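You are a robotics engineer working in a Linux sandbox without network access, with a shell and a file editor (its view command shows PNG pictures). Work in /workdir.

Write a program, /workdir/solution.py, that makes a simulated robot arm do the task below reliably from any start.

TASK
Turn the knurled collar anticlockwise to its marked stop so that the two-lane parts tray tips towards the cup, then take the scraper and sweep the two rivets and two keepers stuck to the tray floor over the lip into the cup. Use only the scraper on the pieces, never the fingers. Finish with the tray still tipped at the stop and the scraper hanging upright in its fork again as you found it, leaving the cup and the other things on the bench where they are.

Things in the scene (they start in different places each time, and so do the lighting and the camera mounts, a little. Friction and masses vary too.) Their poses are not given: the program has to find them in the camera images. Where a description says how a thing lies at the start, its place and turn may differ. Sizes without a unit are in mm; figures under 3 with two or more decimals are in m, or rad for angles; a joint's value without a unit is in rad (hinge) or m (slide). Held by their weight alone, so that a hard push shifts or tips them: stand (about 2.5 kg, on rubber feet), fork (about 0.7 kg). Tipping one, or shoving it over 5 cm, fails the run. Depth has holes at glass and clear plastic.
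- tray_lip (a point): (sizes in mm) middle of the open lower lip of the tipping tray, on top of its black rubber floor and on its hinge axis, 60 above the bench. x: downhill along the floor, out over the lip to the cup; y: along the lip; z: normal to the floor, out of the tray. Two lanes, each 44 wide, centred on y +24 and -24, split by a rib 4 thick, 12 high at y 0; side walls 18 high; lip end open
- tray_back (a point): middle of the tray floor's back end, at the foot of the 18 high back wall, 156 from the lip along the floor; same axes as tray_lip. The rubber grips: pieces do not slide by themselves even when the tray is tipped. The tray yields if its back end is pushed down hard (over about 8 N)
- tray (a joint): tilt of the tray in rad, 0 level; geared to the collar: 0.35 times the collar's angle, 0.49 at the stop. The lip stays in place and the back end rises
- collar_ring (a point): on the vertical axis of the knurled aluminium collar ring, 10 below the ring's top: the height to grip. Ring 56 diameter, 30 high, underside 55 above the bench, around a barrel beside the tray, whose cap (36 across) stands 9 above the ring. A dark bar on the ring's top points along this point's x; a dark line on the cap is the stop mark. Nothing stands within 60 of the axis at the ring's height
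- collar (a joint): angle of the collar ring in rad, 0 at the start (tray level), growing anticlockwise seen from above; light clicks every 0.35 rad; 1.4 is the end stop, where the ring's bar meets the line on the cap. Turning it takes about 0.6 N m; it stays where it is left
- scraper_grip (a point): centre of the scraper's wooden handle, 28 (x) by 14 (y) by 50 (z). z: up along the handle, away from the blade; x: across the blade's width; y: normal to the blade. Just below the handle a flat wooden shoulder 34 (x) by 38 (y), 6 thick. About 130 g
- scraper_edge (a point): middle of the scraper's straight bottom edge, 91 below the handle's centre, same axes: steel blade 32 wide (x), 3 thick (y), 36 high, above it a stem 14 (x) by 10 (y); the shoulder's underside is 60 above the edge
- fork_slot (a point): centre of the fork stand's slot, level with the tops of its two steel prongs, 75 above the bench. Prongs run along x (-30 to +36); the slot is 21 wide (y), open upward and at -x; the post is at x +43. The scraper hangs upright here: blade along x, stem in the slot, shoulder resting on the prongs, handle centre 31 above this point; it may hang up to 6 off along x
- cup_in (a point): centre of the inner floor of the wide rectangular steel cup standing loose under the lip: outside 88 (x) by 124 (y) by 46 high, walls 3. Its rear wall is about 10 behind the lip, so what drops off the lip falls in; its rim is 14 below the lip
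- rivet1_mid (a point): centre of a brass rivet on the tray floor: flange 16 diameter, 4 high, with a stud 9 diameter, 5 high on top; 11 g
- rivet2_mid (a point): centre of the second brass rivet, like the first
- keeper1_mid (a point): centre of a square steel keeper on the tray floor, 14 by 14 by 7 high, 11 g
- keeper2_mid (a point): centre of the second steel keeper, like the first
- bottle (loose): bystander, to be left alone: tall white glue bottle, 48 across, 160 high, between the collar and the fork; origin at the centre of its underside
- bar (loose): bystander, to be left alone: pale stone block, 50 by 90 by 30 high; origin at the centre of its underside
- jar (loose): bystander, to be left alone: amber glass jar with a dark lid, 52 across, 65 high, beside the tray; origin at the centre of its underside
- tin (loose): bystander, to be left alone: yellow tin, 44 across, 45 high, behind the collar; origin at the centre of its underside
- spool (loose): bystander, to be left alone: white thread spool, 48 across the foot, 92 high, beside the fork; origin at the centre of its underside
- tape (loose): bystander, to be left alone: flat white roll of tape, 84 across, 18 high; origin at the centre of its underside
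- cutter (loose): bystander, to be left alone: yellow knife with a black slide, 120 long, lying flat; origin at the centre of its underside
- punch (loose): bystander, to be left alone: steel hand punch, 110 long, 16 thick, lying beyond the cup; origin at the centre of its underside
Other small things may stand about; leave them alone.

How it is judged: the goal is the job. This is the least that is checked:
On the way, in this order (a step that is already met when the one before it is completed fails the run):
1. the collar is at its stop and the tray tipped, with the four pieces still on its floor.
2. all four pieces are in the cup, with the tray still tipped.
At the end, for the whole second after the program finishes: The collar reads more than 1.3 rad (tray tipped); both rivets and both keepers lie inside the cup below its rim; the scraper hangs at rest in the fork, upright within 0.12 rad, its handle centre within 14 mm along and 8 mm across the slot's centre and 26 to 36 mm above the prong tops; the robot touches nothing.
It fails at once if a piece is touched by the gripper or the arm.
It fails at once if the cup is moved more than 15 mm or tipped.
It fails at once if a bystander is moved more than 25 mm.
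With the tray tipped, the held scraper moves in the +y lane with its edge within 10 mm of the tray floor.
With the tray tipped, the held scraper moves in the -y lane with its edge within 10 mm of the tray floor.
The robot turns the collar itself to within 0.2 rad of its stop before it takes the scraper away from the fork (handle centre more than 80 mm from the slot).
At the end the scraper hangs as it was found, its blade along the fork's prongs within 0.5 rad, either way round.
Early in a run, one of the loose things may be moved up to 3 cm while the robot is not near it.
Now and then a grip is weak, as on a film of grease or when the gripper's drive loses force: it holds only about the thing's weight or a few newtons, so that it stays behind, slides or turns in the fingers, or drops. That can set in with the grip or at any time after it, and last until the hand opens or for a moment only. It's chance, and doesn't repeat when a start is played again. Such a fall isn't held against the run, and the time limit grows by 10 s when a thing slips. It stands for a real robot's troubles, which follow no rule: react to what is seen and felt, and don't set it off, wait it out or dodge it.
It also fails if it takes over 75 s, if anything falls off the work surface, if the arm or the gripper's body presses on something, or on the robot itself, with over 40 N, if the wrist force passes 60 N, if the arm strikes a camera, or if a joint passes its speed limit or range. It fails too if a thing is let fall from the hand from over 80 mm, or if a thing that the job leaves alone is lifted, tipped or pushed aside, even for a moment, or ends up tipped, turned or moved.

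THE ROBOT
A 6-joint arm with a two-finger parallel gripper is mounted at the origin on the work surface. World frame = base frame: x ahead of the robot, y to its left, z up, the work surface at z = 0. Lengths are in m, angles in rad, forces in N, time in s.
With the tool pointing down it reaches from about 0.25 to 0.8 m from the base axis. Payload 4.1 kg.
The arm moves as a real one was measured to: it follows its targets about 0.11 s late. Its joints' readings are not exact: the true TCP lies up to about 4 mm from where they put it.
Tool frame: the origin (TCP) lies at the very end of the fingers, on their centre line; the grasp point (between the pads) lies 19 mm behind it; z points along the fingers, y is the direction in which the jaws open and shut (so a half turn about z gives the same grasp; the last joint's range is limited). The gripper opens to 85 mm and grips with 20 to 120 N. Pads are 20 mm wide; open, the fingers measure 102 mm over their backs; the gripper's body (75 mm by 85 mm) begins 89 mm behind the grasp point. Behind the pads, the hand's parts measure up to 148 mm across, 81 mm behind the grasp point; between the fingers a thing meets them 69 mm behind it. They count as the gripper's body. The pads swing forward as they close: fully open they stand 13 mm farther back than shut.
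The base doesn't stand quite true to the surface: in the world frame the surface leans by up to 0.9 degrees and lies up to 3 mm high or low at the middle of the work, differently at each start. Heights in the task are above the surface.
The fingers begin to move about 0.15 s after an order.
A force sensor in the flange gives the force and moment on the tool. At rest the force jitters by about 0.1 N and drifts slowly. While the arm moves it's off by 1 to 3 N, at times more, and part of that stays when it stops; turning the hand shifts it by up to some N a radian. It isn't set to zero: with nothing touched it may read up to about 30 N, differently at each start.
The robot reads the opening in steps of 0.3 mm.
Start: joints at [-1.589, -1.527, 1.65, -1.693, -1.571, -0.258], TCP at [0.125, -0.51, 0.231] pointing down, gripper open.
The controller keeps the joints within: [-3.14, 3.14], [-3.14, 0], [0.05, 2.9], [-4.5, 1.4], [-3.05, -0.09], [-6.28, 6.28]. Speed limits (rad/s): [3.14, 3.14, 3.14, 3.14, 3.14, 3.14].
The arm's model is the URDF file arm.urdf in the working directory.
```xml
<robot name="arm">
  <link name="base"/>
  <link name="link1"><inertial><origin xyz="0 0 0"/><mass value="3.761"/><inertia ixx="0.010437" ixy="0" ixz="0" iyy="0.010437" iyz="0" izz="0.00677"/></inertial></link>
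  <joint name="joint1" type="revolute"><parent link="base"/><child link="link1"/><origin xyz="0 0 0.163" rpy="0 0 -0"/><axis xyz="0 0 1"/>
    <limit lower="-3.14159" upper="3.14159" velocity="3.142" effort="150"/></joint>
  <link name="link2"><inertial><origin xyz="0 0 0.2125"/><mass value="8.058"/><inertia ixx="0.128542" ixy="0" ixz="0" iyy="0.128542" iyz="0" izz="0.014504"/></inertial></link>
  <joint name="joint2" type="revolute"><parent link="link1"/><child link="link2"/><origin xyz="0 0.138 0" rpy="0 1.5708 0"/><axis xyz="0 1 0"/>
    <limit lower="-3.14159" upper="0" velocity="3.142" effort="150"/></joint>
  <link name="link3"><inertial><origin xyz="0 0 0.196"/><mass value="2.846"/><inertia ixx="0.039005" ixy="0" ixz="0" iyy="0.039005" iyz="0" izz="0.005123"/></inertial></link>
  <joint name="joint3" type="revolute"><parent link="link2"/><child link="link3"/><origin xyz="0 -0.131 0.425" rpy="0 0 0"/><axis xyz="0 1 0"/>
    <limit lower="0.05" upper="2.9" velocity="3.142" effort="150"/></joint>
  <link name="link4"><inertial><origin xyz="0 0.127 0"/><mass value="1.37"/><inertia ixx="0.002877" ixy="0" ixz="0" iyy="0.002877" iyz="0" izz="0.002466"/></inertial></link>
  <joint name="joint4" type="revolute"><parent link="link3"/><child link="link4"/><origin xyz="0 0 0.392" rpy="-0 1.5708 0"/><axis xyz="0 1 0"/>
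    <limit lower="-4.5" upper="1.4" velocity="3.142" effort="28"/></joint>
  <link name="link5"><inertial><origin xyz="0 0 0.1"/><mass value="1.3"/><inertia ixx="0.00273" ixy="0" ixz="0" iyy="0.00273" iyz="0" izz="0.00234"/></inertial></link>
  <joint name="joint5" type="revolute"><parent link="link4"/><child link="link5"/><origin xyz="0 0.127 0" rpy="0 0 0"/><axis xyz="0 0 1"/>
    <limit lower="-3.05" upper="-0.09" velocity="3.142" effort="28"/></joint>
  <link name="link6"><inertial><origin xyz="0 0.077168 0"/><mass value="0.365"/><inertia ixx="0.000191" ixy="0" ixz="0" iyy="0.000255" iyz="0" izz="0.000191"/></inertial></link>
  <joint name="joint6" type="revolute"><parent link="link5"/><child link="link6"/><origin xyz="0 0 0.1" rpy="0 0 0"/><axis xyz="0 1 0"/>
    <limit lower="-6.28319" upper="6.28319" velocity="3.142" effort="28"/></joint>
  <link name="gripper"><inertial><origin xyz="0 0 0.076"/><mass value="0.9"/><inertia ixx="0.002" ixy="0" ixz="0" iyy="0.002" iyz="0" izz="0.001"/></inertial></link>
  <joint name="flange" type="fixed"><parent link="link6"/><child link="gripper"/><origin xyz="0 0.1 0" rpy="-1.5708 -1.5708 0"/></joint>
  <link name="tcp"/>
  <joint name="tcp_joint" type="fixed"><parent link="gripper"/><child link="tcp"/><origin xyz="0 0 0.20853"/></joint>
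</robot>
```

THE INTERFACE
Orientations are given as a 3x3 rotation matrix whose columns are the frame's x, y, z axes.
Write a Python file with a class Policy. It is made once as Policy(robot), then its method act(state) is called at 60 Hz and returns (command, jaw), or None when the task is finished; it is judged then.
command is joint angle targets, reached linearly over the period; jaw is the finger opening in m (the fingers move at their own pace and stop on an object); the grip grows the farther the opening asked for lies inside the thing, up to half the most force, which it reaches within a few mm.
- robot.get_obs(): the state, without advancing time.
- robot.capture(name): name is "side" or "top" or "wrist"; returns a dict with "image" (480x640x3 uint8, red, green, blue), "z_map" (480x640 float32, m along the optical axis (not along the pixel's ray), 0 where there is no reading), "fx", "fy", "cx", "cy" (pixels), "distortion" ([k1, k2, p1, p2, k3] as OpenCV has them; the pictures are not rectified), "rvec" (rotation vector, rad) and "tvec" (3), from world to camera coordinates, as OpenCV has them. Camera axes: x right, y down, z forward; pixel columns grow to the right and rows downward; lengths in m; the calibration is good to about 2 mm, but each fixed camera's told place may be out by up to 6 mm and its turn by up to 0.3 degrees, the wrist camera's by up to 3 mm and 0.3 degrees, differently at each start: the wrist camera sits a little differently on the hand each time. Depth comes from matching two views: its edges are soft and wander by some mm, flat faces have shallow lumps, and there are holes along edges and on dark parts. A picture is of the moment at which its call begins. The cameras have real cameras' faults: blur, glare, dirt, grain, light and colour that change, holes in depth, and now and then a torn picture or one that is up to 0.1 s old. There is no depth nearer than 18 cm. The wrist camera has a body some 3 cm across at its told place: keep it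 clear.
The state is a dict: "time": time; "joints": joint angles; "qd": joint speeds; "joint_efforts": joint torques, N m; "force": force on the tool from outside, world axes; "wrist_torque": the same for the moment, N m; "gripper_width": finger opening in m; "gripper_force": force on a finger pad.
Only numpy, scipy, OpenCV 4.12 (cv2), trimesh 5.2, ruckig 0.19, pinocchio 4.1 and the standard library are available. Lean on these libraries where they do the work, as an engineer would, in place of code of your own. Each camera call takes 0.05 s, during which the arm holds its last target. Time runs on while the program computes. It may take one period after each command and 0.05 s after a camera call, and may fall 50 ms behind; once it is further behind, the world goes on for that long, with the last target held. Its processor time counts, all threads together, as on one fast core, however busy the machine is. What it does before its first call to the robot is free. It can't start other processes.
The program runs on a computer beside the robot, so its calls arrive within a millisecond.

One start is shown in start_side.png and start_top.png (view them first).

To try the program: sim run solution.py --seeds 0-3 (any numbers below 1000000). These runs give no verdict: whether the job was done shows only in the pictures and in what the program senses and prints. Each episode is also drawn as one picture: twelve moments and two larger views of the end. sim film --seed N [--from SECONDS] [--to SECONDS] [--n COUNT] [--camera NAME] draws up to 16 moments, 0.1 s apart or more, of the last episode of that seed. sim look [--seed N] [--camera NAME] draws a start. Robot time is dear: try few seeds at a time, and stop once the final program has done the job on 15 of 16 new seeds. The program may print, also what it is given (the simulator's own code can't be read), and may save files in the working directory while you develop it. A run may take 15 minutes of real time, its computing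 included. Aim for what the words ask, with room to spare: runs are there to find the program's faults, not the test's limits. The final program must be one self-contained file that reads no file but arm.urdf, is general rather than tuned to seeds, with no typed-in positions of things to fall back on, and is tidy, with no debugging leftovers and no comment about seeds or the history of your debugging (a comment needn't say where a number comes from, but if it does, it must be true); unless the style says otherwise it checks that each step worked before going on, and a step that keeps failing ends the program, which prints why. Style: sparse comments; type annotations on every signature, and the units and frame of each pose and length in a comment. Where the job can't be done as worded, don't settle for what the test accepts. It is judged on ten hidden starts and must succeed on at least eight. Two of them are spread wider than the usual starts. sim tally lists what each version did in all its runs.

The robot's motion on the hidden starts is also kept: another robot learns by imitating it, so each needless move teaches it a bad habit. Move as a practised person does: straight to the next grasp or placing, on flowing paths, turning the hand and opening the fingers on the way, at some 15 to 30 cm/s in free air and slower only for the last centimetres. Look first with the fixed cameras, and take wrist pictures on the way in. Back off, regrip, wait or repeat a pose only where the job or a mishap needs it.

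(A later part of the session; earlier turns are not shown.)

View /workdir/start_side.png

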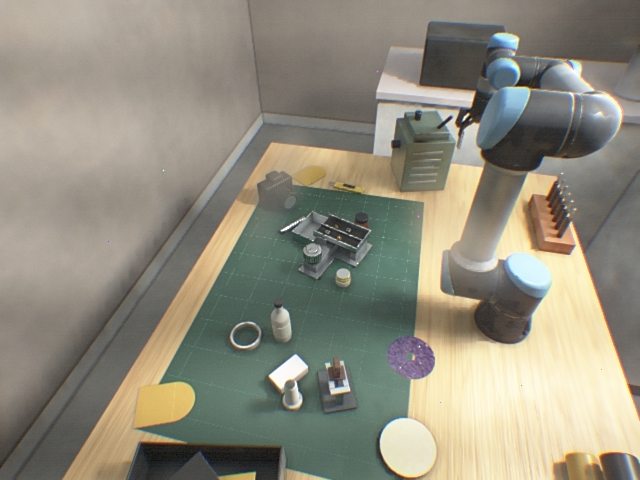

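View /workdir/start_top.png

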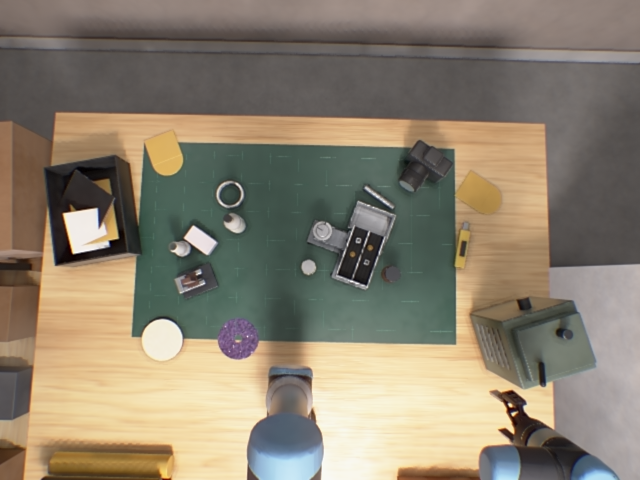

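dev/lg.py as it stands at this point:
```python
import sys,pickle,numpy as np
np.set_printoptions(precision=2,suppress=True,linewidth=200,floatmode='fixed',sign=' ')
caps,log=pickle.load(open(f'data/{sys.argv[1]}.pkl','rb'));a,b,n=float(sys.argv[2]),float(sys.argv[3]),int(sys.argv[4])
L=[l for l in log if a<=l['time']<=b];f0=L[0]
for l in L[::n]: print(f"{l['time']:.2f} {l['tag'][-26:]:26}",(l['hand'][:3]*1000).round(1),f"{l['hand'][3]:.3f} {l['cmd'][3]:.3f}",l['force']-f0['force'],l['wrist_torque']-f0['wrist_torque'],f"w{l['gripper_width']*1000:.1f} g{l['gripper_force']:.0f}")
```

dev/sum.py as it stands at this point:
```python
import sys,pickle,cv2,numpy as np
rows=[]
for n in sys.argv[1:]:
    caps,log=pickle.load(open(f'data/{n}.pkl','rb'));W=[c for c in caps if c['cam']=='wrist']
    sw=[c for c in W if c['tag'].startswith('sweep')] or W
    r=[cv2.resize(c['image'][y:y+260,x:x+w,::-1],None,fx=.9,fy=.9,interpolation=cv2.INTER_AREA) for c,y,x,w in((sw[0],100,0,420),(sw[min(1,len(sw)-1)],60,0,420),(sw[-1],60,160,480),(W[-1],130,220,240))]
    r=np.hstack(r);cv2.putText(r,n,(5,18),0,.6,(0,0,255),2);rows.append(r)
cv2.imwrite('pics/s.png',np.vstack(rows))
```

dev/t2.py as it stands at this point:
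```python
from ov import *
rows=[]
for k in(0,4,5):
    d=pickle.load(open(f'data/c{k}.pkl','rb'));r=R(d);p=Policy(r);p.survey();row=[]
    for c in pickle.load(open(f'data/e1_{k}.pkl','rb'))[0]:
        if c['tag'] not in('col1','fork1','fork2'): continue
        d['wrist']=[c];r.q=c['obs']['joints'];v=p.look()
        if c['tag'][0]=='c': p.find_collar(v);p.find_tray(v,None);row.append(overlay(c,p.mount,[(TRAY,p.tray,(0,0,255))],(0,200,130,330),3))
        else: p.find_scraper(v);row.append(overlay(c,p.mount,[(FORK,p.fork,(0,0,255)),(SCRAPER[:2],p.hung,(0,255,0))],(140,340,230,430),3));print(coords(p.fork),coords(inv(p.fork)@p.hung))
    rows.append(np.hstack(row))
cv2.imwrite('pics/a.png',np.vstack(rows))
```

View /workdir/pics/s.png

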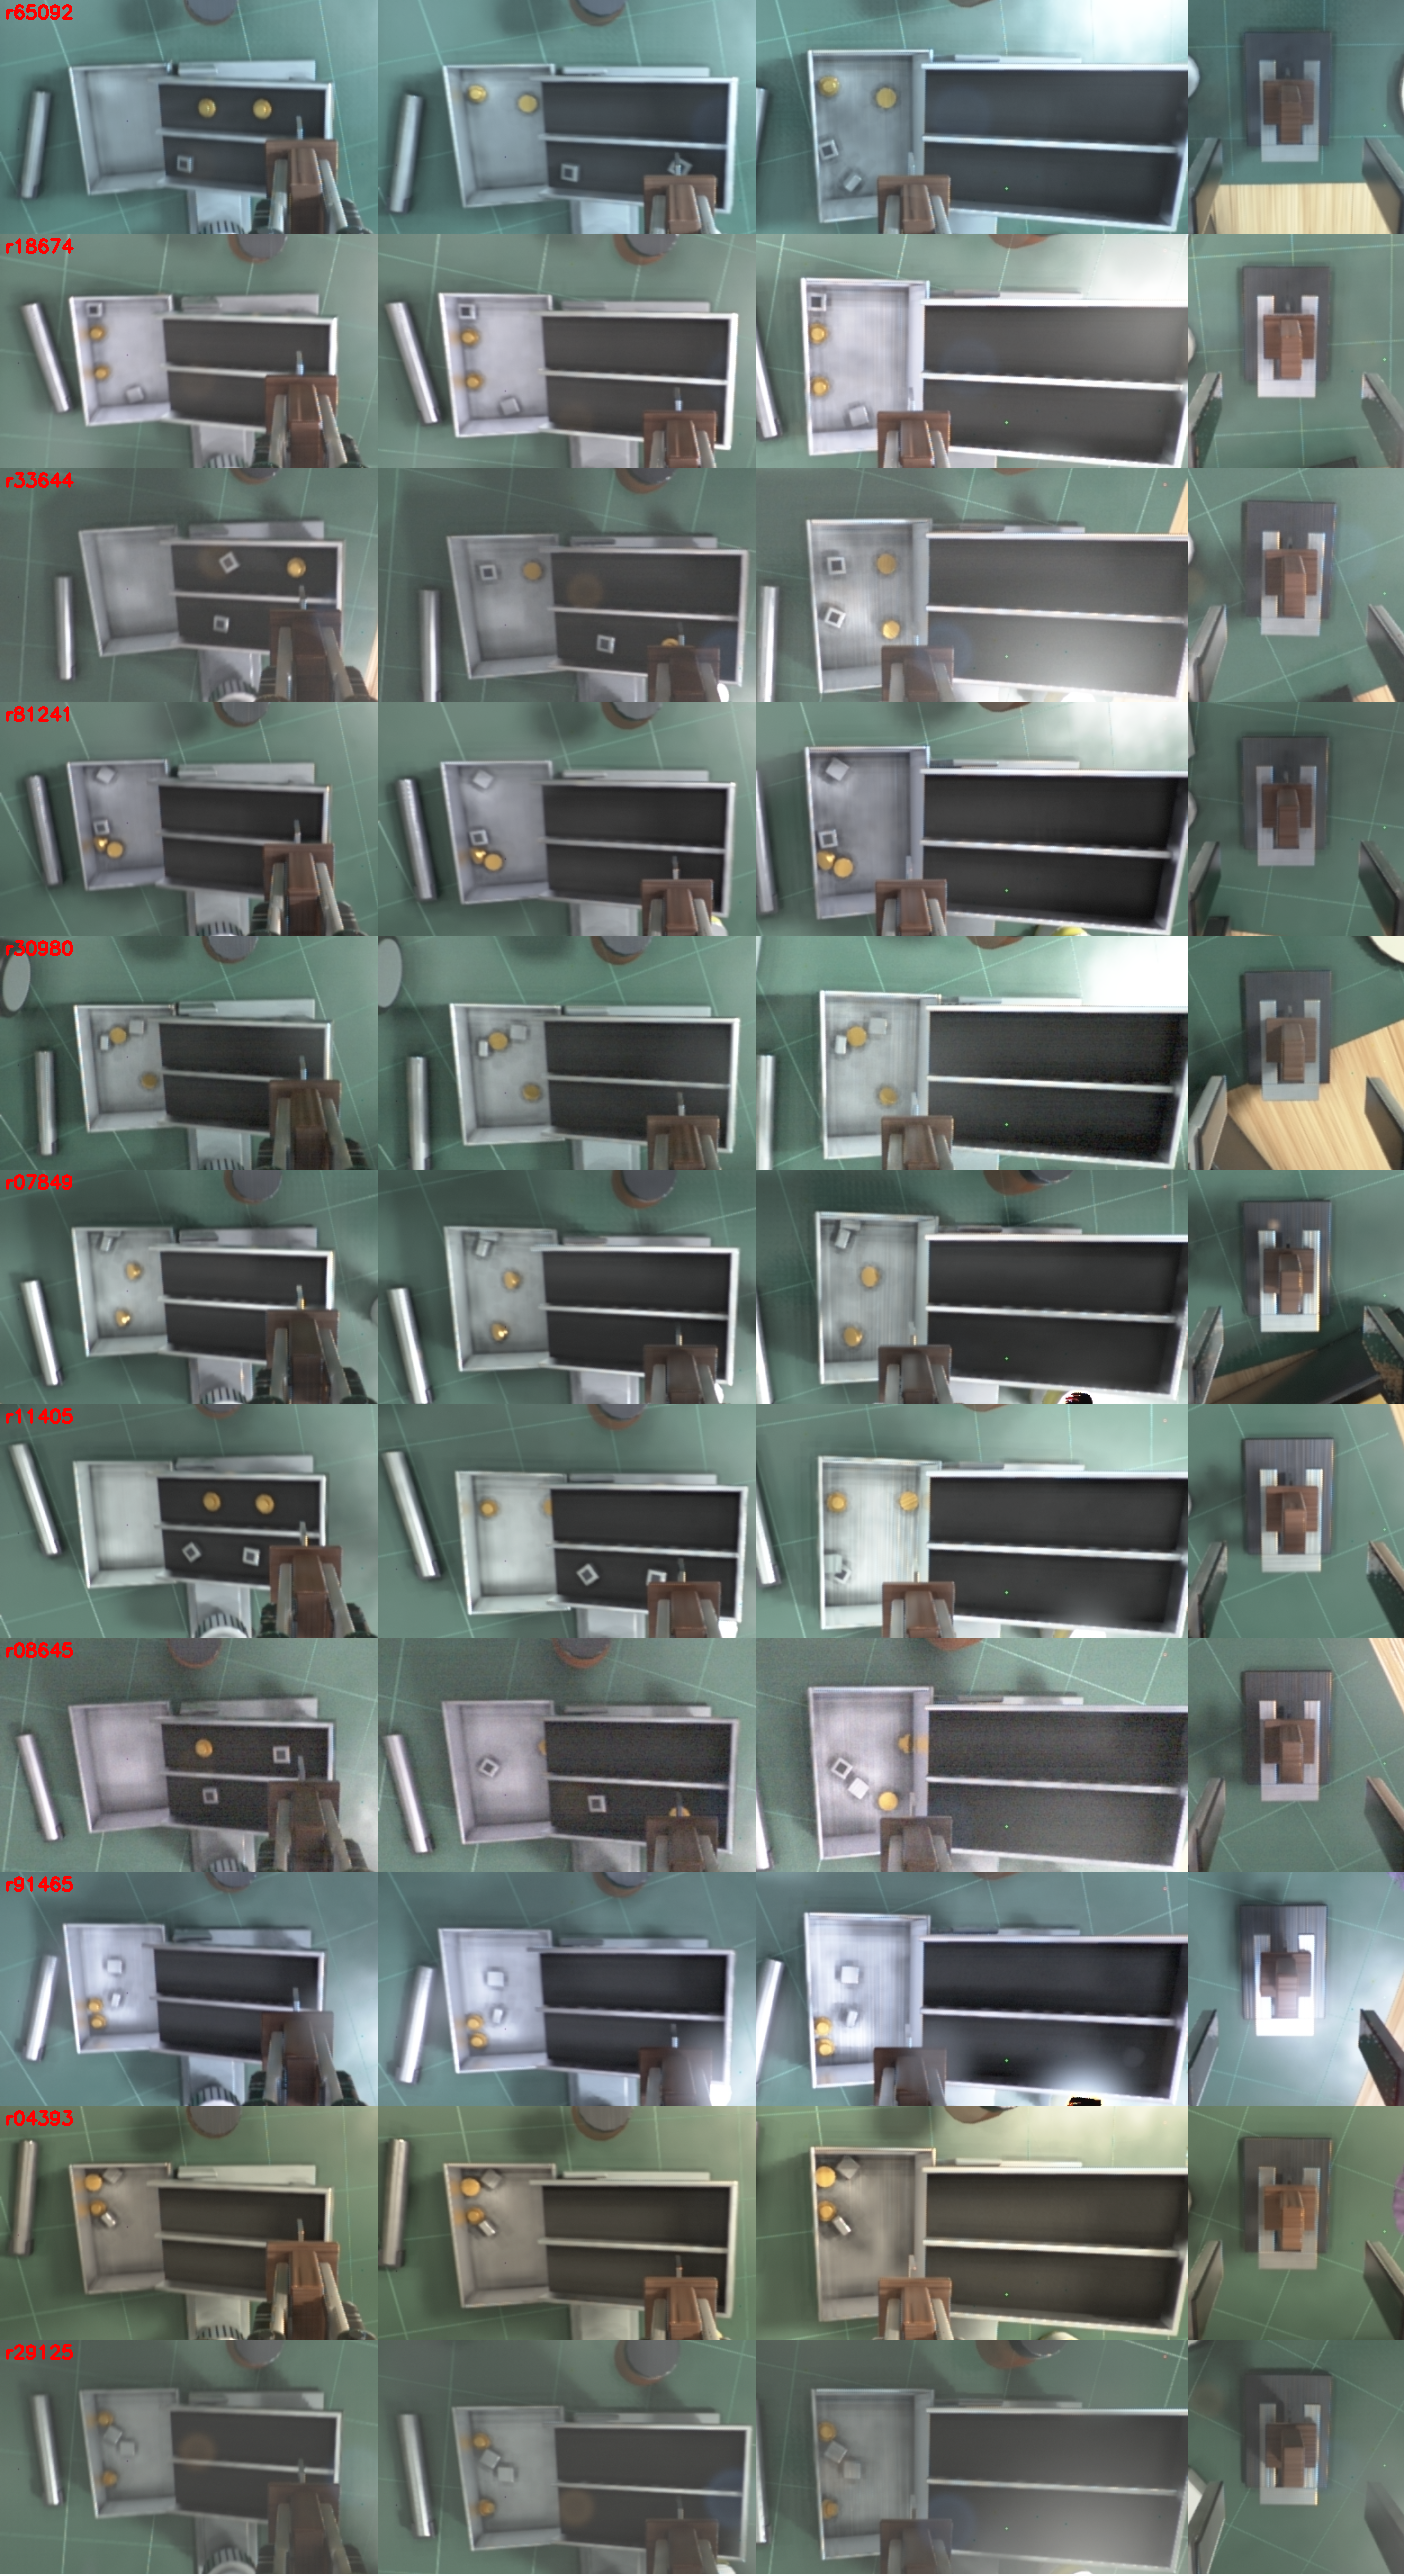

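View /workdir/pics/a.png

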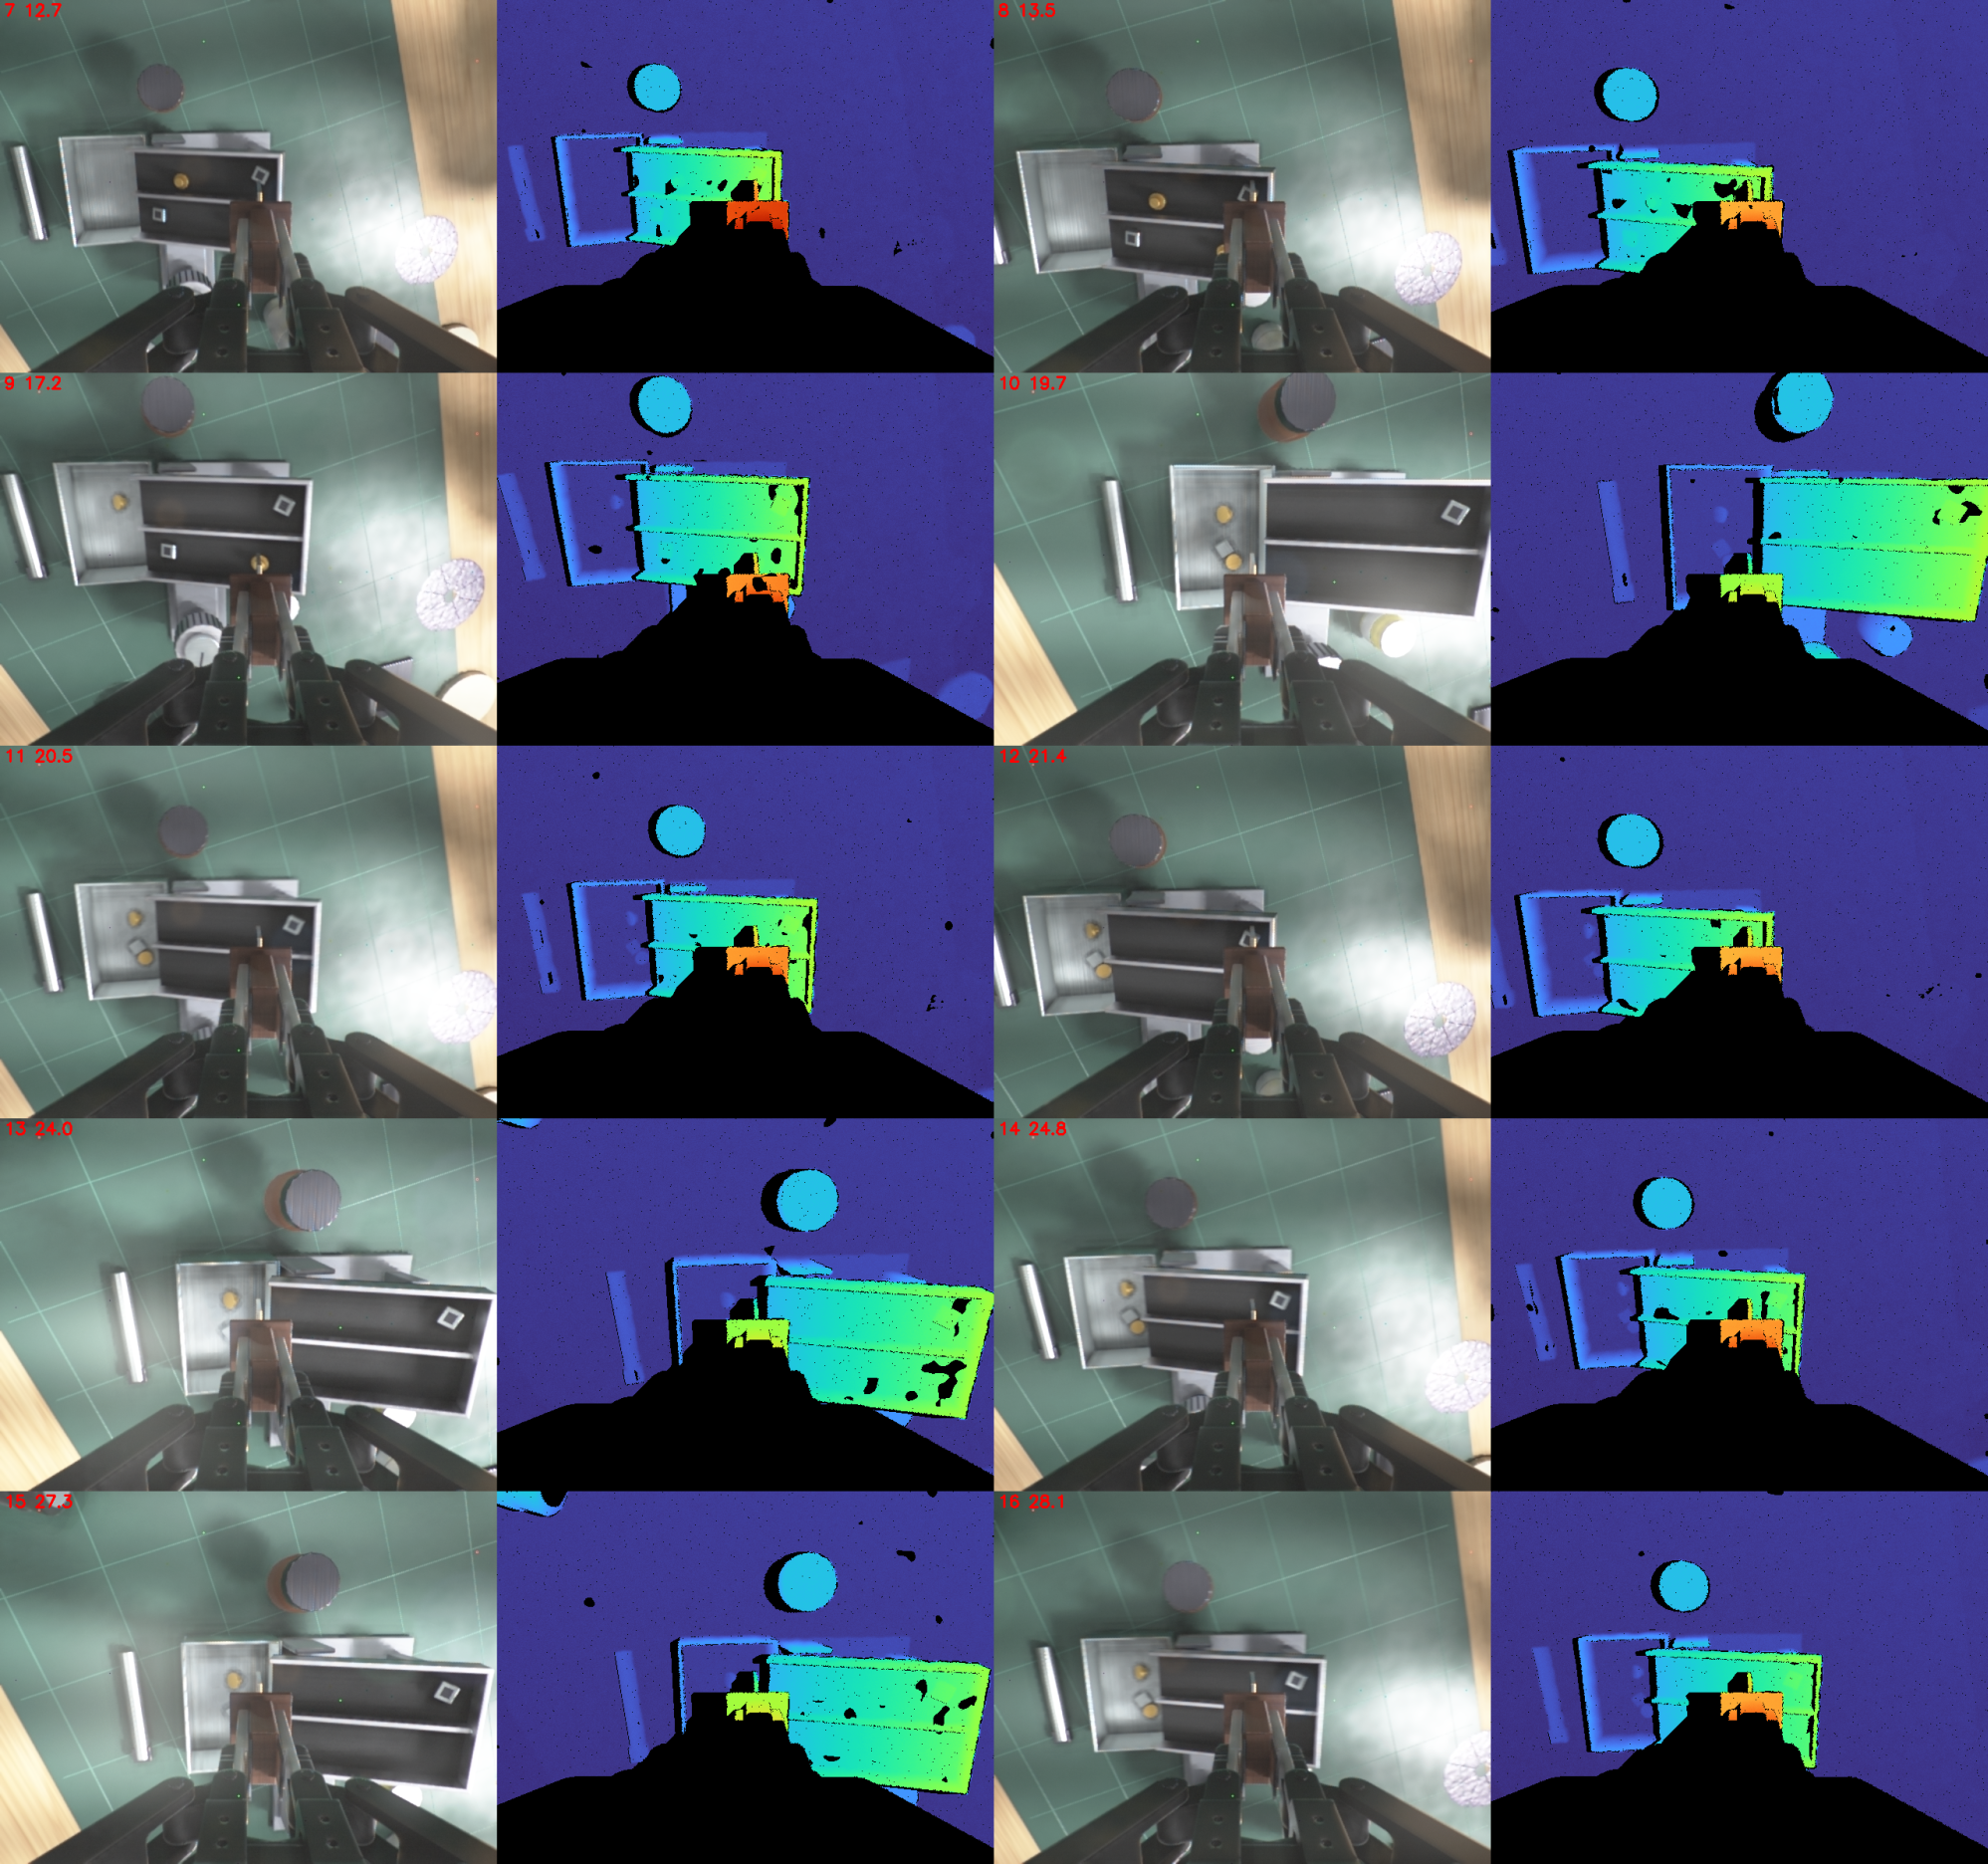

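```bash
cd /workdir; cat > dev/slide.py <<'E'
import sys,pickle,subprocess,cv2,numpy as np
rows=[]
for a in sys.argv[1:]:
    seed,n=a.split(':');caps,log=pickle.load(open(f'data/{n}.pkl','rb'))
    end=[i for i in range(len(log)-1) if log[i]['tag'].startswith('tip_tray/release') and not log[i-1]['tag'].startswith('tip_tray/release')][-1]
    y1=log[end]['cmd'][3];T=np.array([l['time'] for l in log[end-40:end+60]]);Y=np.array([l['hand'][3] for l in log[end-40:end+60]])-y1+1.405
    t0=round(log[end]['time']-.3,1)
    out=subprocess.run(f'sim film --seed {seed} --from {t0} --to {t0+1.1:.1f} --n 12 --camera wrist',shell=True,capture_output=True,text=True).stdout.split()[-1]
    im=cv2.imread(out);fr=[]
    for k in range(12):
        f=im[k//4*225:k//4*225+105,k%4*300+135:k%4*300+300].copy();t=t0+.1*k
        g=[l for l in log if l['time']>=t][0]['gripper_force']
        cv2.putText(f,f'{seed} {np.interp(t,T,Y):.2f} g{g:.0f}',(2,100),0,.45,(0,255,255));fr.append(f)
    rows.append(np.hstack(fr))
cv2.imwrite('pics/a.png',np.vstack(rows))
E
python dev/slide.py 8:r18674 10:r81241 11:r30980 12:r07849 15:r91465 17:r04393 18:r29125; python dev/lg.py r18674 5.3 6.5 2
```

View /workdir/pics/a.png

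```text
5.31 tip_tray/move              [ 541.40    0.30   56.80] -1.205 -1.037 [ 0.00  0.00  0.00] [ 0.00  0.00  0.00] w52.5 g61
5.34 tip_tray/move              [ 541.40    0.30   56.80] -1.158 -0.990 [ 0.12 -0.25 -0.33] [ 0.02 -0.05  0.03] w52.5 g61
5.38 tip_tray/move              [ 541.50    0.30   56.80] -1.112 -0.943 [ 0.57 -1.01 -1.25] [ 0.02 -0.08  0.07] w52.5 g61
5.41 tip_tray/move              [ 541.50    0.30   56.80] -1.065 -0.897 [ 2.27 -1.12 -0.70] [-0.05 -0.18 -0.05] w52.5 g61
5.44 tip_tray/move              [ 541.50    0.30   56.80] -1.019 -0.853 [ 2.20 -0.88 -0.45] [ 0.03 -0.13 -0.20] w52.5 g61
5.47 tip_tray/move              [ 541.50    0.30   56.80] -0.972 -0.814 [ 2.58 -0.58 -1.00] [ 0.13 -0.19 -0.13] w52.5 g61
5.51 tip_tray/move              [ 541.50    0.40   56.80] -0.927 -0.782 [ 2.76 -0.35 -0.81] [ 0.18 -0.23 -0.08] w52.5 g61
5.54 tip_tray/move              [ 541.50    0.40   56.90] -0.883 -0.755 [ 2.56 -0.35 -1.31] [ 0.20 -0.26 -0.04] w52.5 g61
5.58 tip_tray/move              [ 541.50    0.40   56.80] -0.844 -0.734 [ 3.13 -0.53 -0.86] [ 0.23 -0.30 -0.01] w52.5 g61
5.61 tip_tray/move              [ 541.50    0.40   56.90] -0.810 -0.719 [ 3.83 -0.86 -0.78] [ 0.25 -0.33  0.03] w52.5 g61
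5.64 tip_tray/move              [ 541.60    0.40   56.90] -0.780 -0.710 [ 3.82 -0.26 -0.96] [ 0.27 -0.35  0.05] w52.5 g61
5.67 tip_tray/move              [ 541.60    0.40   56.90] -0.756 -0.707 [ 3.54 -0.47 -1.58] [ 0.28 -0.36  0.07] w52.5 g61
5.71 tip_tray/release           [ 541.60    0.40   56.80] -0.738 -0.707 [ 4.78 -0.33 -2.00] [ 0.22 -0.46  0.06] w52.5 g61
5.74 tip_tray/release           [ 541.60    0.40   56.80] -0.726 -0.707 [ 4.32 -0.22 -1.23] [ 0.24 -0.42  0.04] w52.5 g61
5.78 tip_tray/release           [ 541.60    0.40   56.80] -0.718 -0.707 [ 4.95 -0.09 -1.18] [ 0.24 -0.44  0.01] w52.5 g61
5.81 tip_tray/release           [ 541.60    0.40   56.80] -0.714 -0.707 [ 5.20 -0.06 -1.03] [ 0.23 -0.43  0.01] w52.5 g61
5.84 tip_tray/release           [ 541.60    0.40   56.80] -0.711 -0.707 [ 4.98 -0.15 -1.32] [ 0.23 -0.43 -0.00] w52.5 g61
5.88 tip_tray/release           [ 541.60    0.40   56.80] -0.710 -0.707 [ 4.70 -0.16 -1.19] [ 0.24 -0.43 -0.00] w52.5 g61
5.91 tip_tray/release           [ 541.60    0.40   56.80] -0.709 -0.707 [ 4.73 -0.14 -1.15] [ 0.25 -0.43 -0.04] w52.5 g61
5.94 tip_tray/release           [ 541.60    0.40   56.80] -0.708 -0.707 [ 4.79 -0.12 -1.07] [ 0.25 -0.44 -0.06] w52.5 g61
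5.97 tip_tray/release           [ 541.60    0.40   56.80] -0.708 -0.707 [ 5.21 -0.14 -1.76] [ 0.25 -0.48 -0.05] w52.5 g60
6.01 tip_tray/release/wait      [ 541.50    0.40   56.70] -0.708 -0.707 [ 7.17 -0.88 -6.55] [ 0.10 -1.13 -0.02] w53.2 g46
6.04 tip_tray/release/wait      [ 541.40    0.40   56.60] -0.708 -0.707 [ 6.35 -1.06 -9.45] [ 0.09 -1.04  0.09] w54.2 g30
6.08 tip_tray/release/wait      [ 541.30    0.50   56.40] -0.708 -0.707 [  6.60  -1.20 -11.72] [ 0.06 -1.03  0.22] w54.9 g15
6.11 tip_tray/release/wait      [ 541.10    0.50   56.20] -0.708 -0.707 [  5.28  -0.99 -10.23] [ 0.21 -0.55  0.35] w55.9 g2
6.14 tip_tray/release/wait      [ 540.80    0.60   56.00] -0.707 -0.707 [ 0.81 -0.82 -9.76] [ 0.17  0.75  0.43] w56.9 g0
6.17 tip_tray/release/wait      [ 540.60    0.60   55.90] -0.707 -0.707 [ 1.15 -0.58 -9.69] [ 0.17  0.72  0.44] w59.0 g0
6.21 tip_tray/approach/move     [ 540.50    0.60   55.90] -0.707 -0.707 [ 0.97 -0.80 -9.32] [ 0.18  0.71  0.44] w63.4 g0
6.24 tip_tray/approach/move     [ 540.50    0.60   55.90] -0.707 -0.707 [ 0.98 -0.80 -9.69] [ 0.17  0.70  0.44] w68.5 g0
6.28 tip_tray/approach/move     [ 540.50    0.60   56.00] -0.707 -0.707 [  1.02  -0.71 -10.14] [ 0.16  0.70  0.44] w73.3 g0
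6.31 tip_tray/approach/move     [ 540.40    0.60   56.50] -0.707 -0.707 [  1.25  -0.26 -10.28] [ 0.17  0.70  0.44] w78.4 g0
6.34 tip_tray/approach/move     [ 540.30    0.70   57.60] -0.707 -0.707 [  1.48   0.32 -10.33] [ 0.16  0.71  0.43] w83.5 g0
6.38 tip_tray/approach/move     [ 540.30    0.70   59.40] -0.707 -0.707 [  1.11  -0.04 -11.30] [ 0.16  0.70  0.43] w84.9 g0
6.41 tip_tray/approach/move     [ 540.30    0.70   62.00] -0.707 -0.707 [  1.28  -0.74 -10.85] [ 0.16  0.70  0.44] w84.9 g0
6.44 tip_tray/approach/move     [ 540.30    0.70   65.50] -0.707 -0.707 [  0.96  -0.64 -10.90] [ 0.17  0.70  0.44] w84.9 g0
6.47 tip_tray/approach/move     [ 540.30    0.70   69.60] -0.707 -0.707 [  1.08  -0.75 -10.26] [ 0.16  0.70  0.44] w84.9 g0
```

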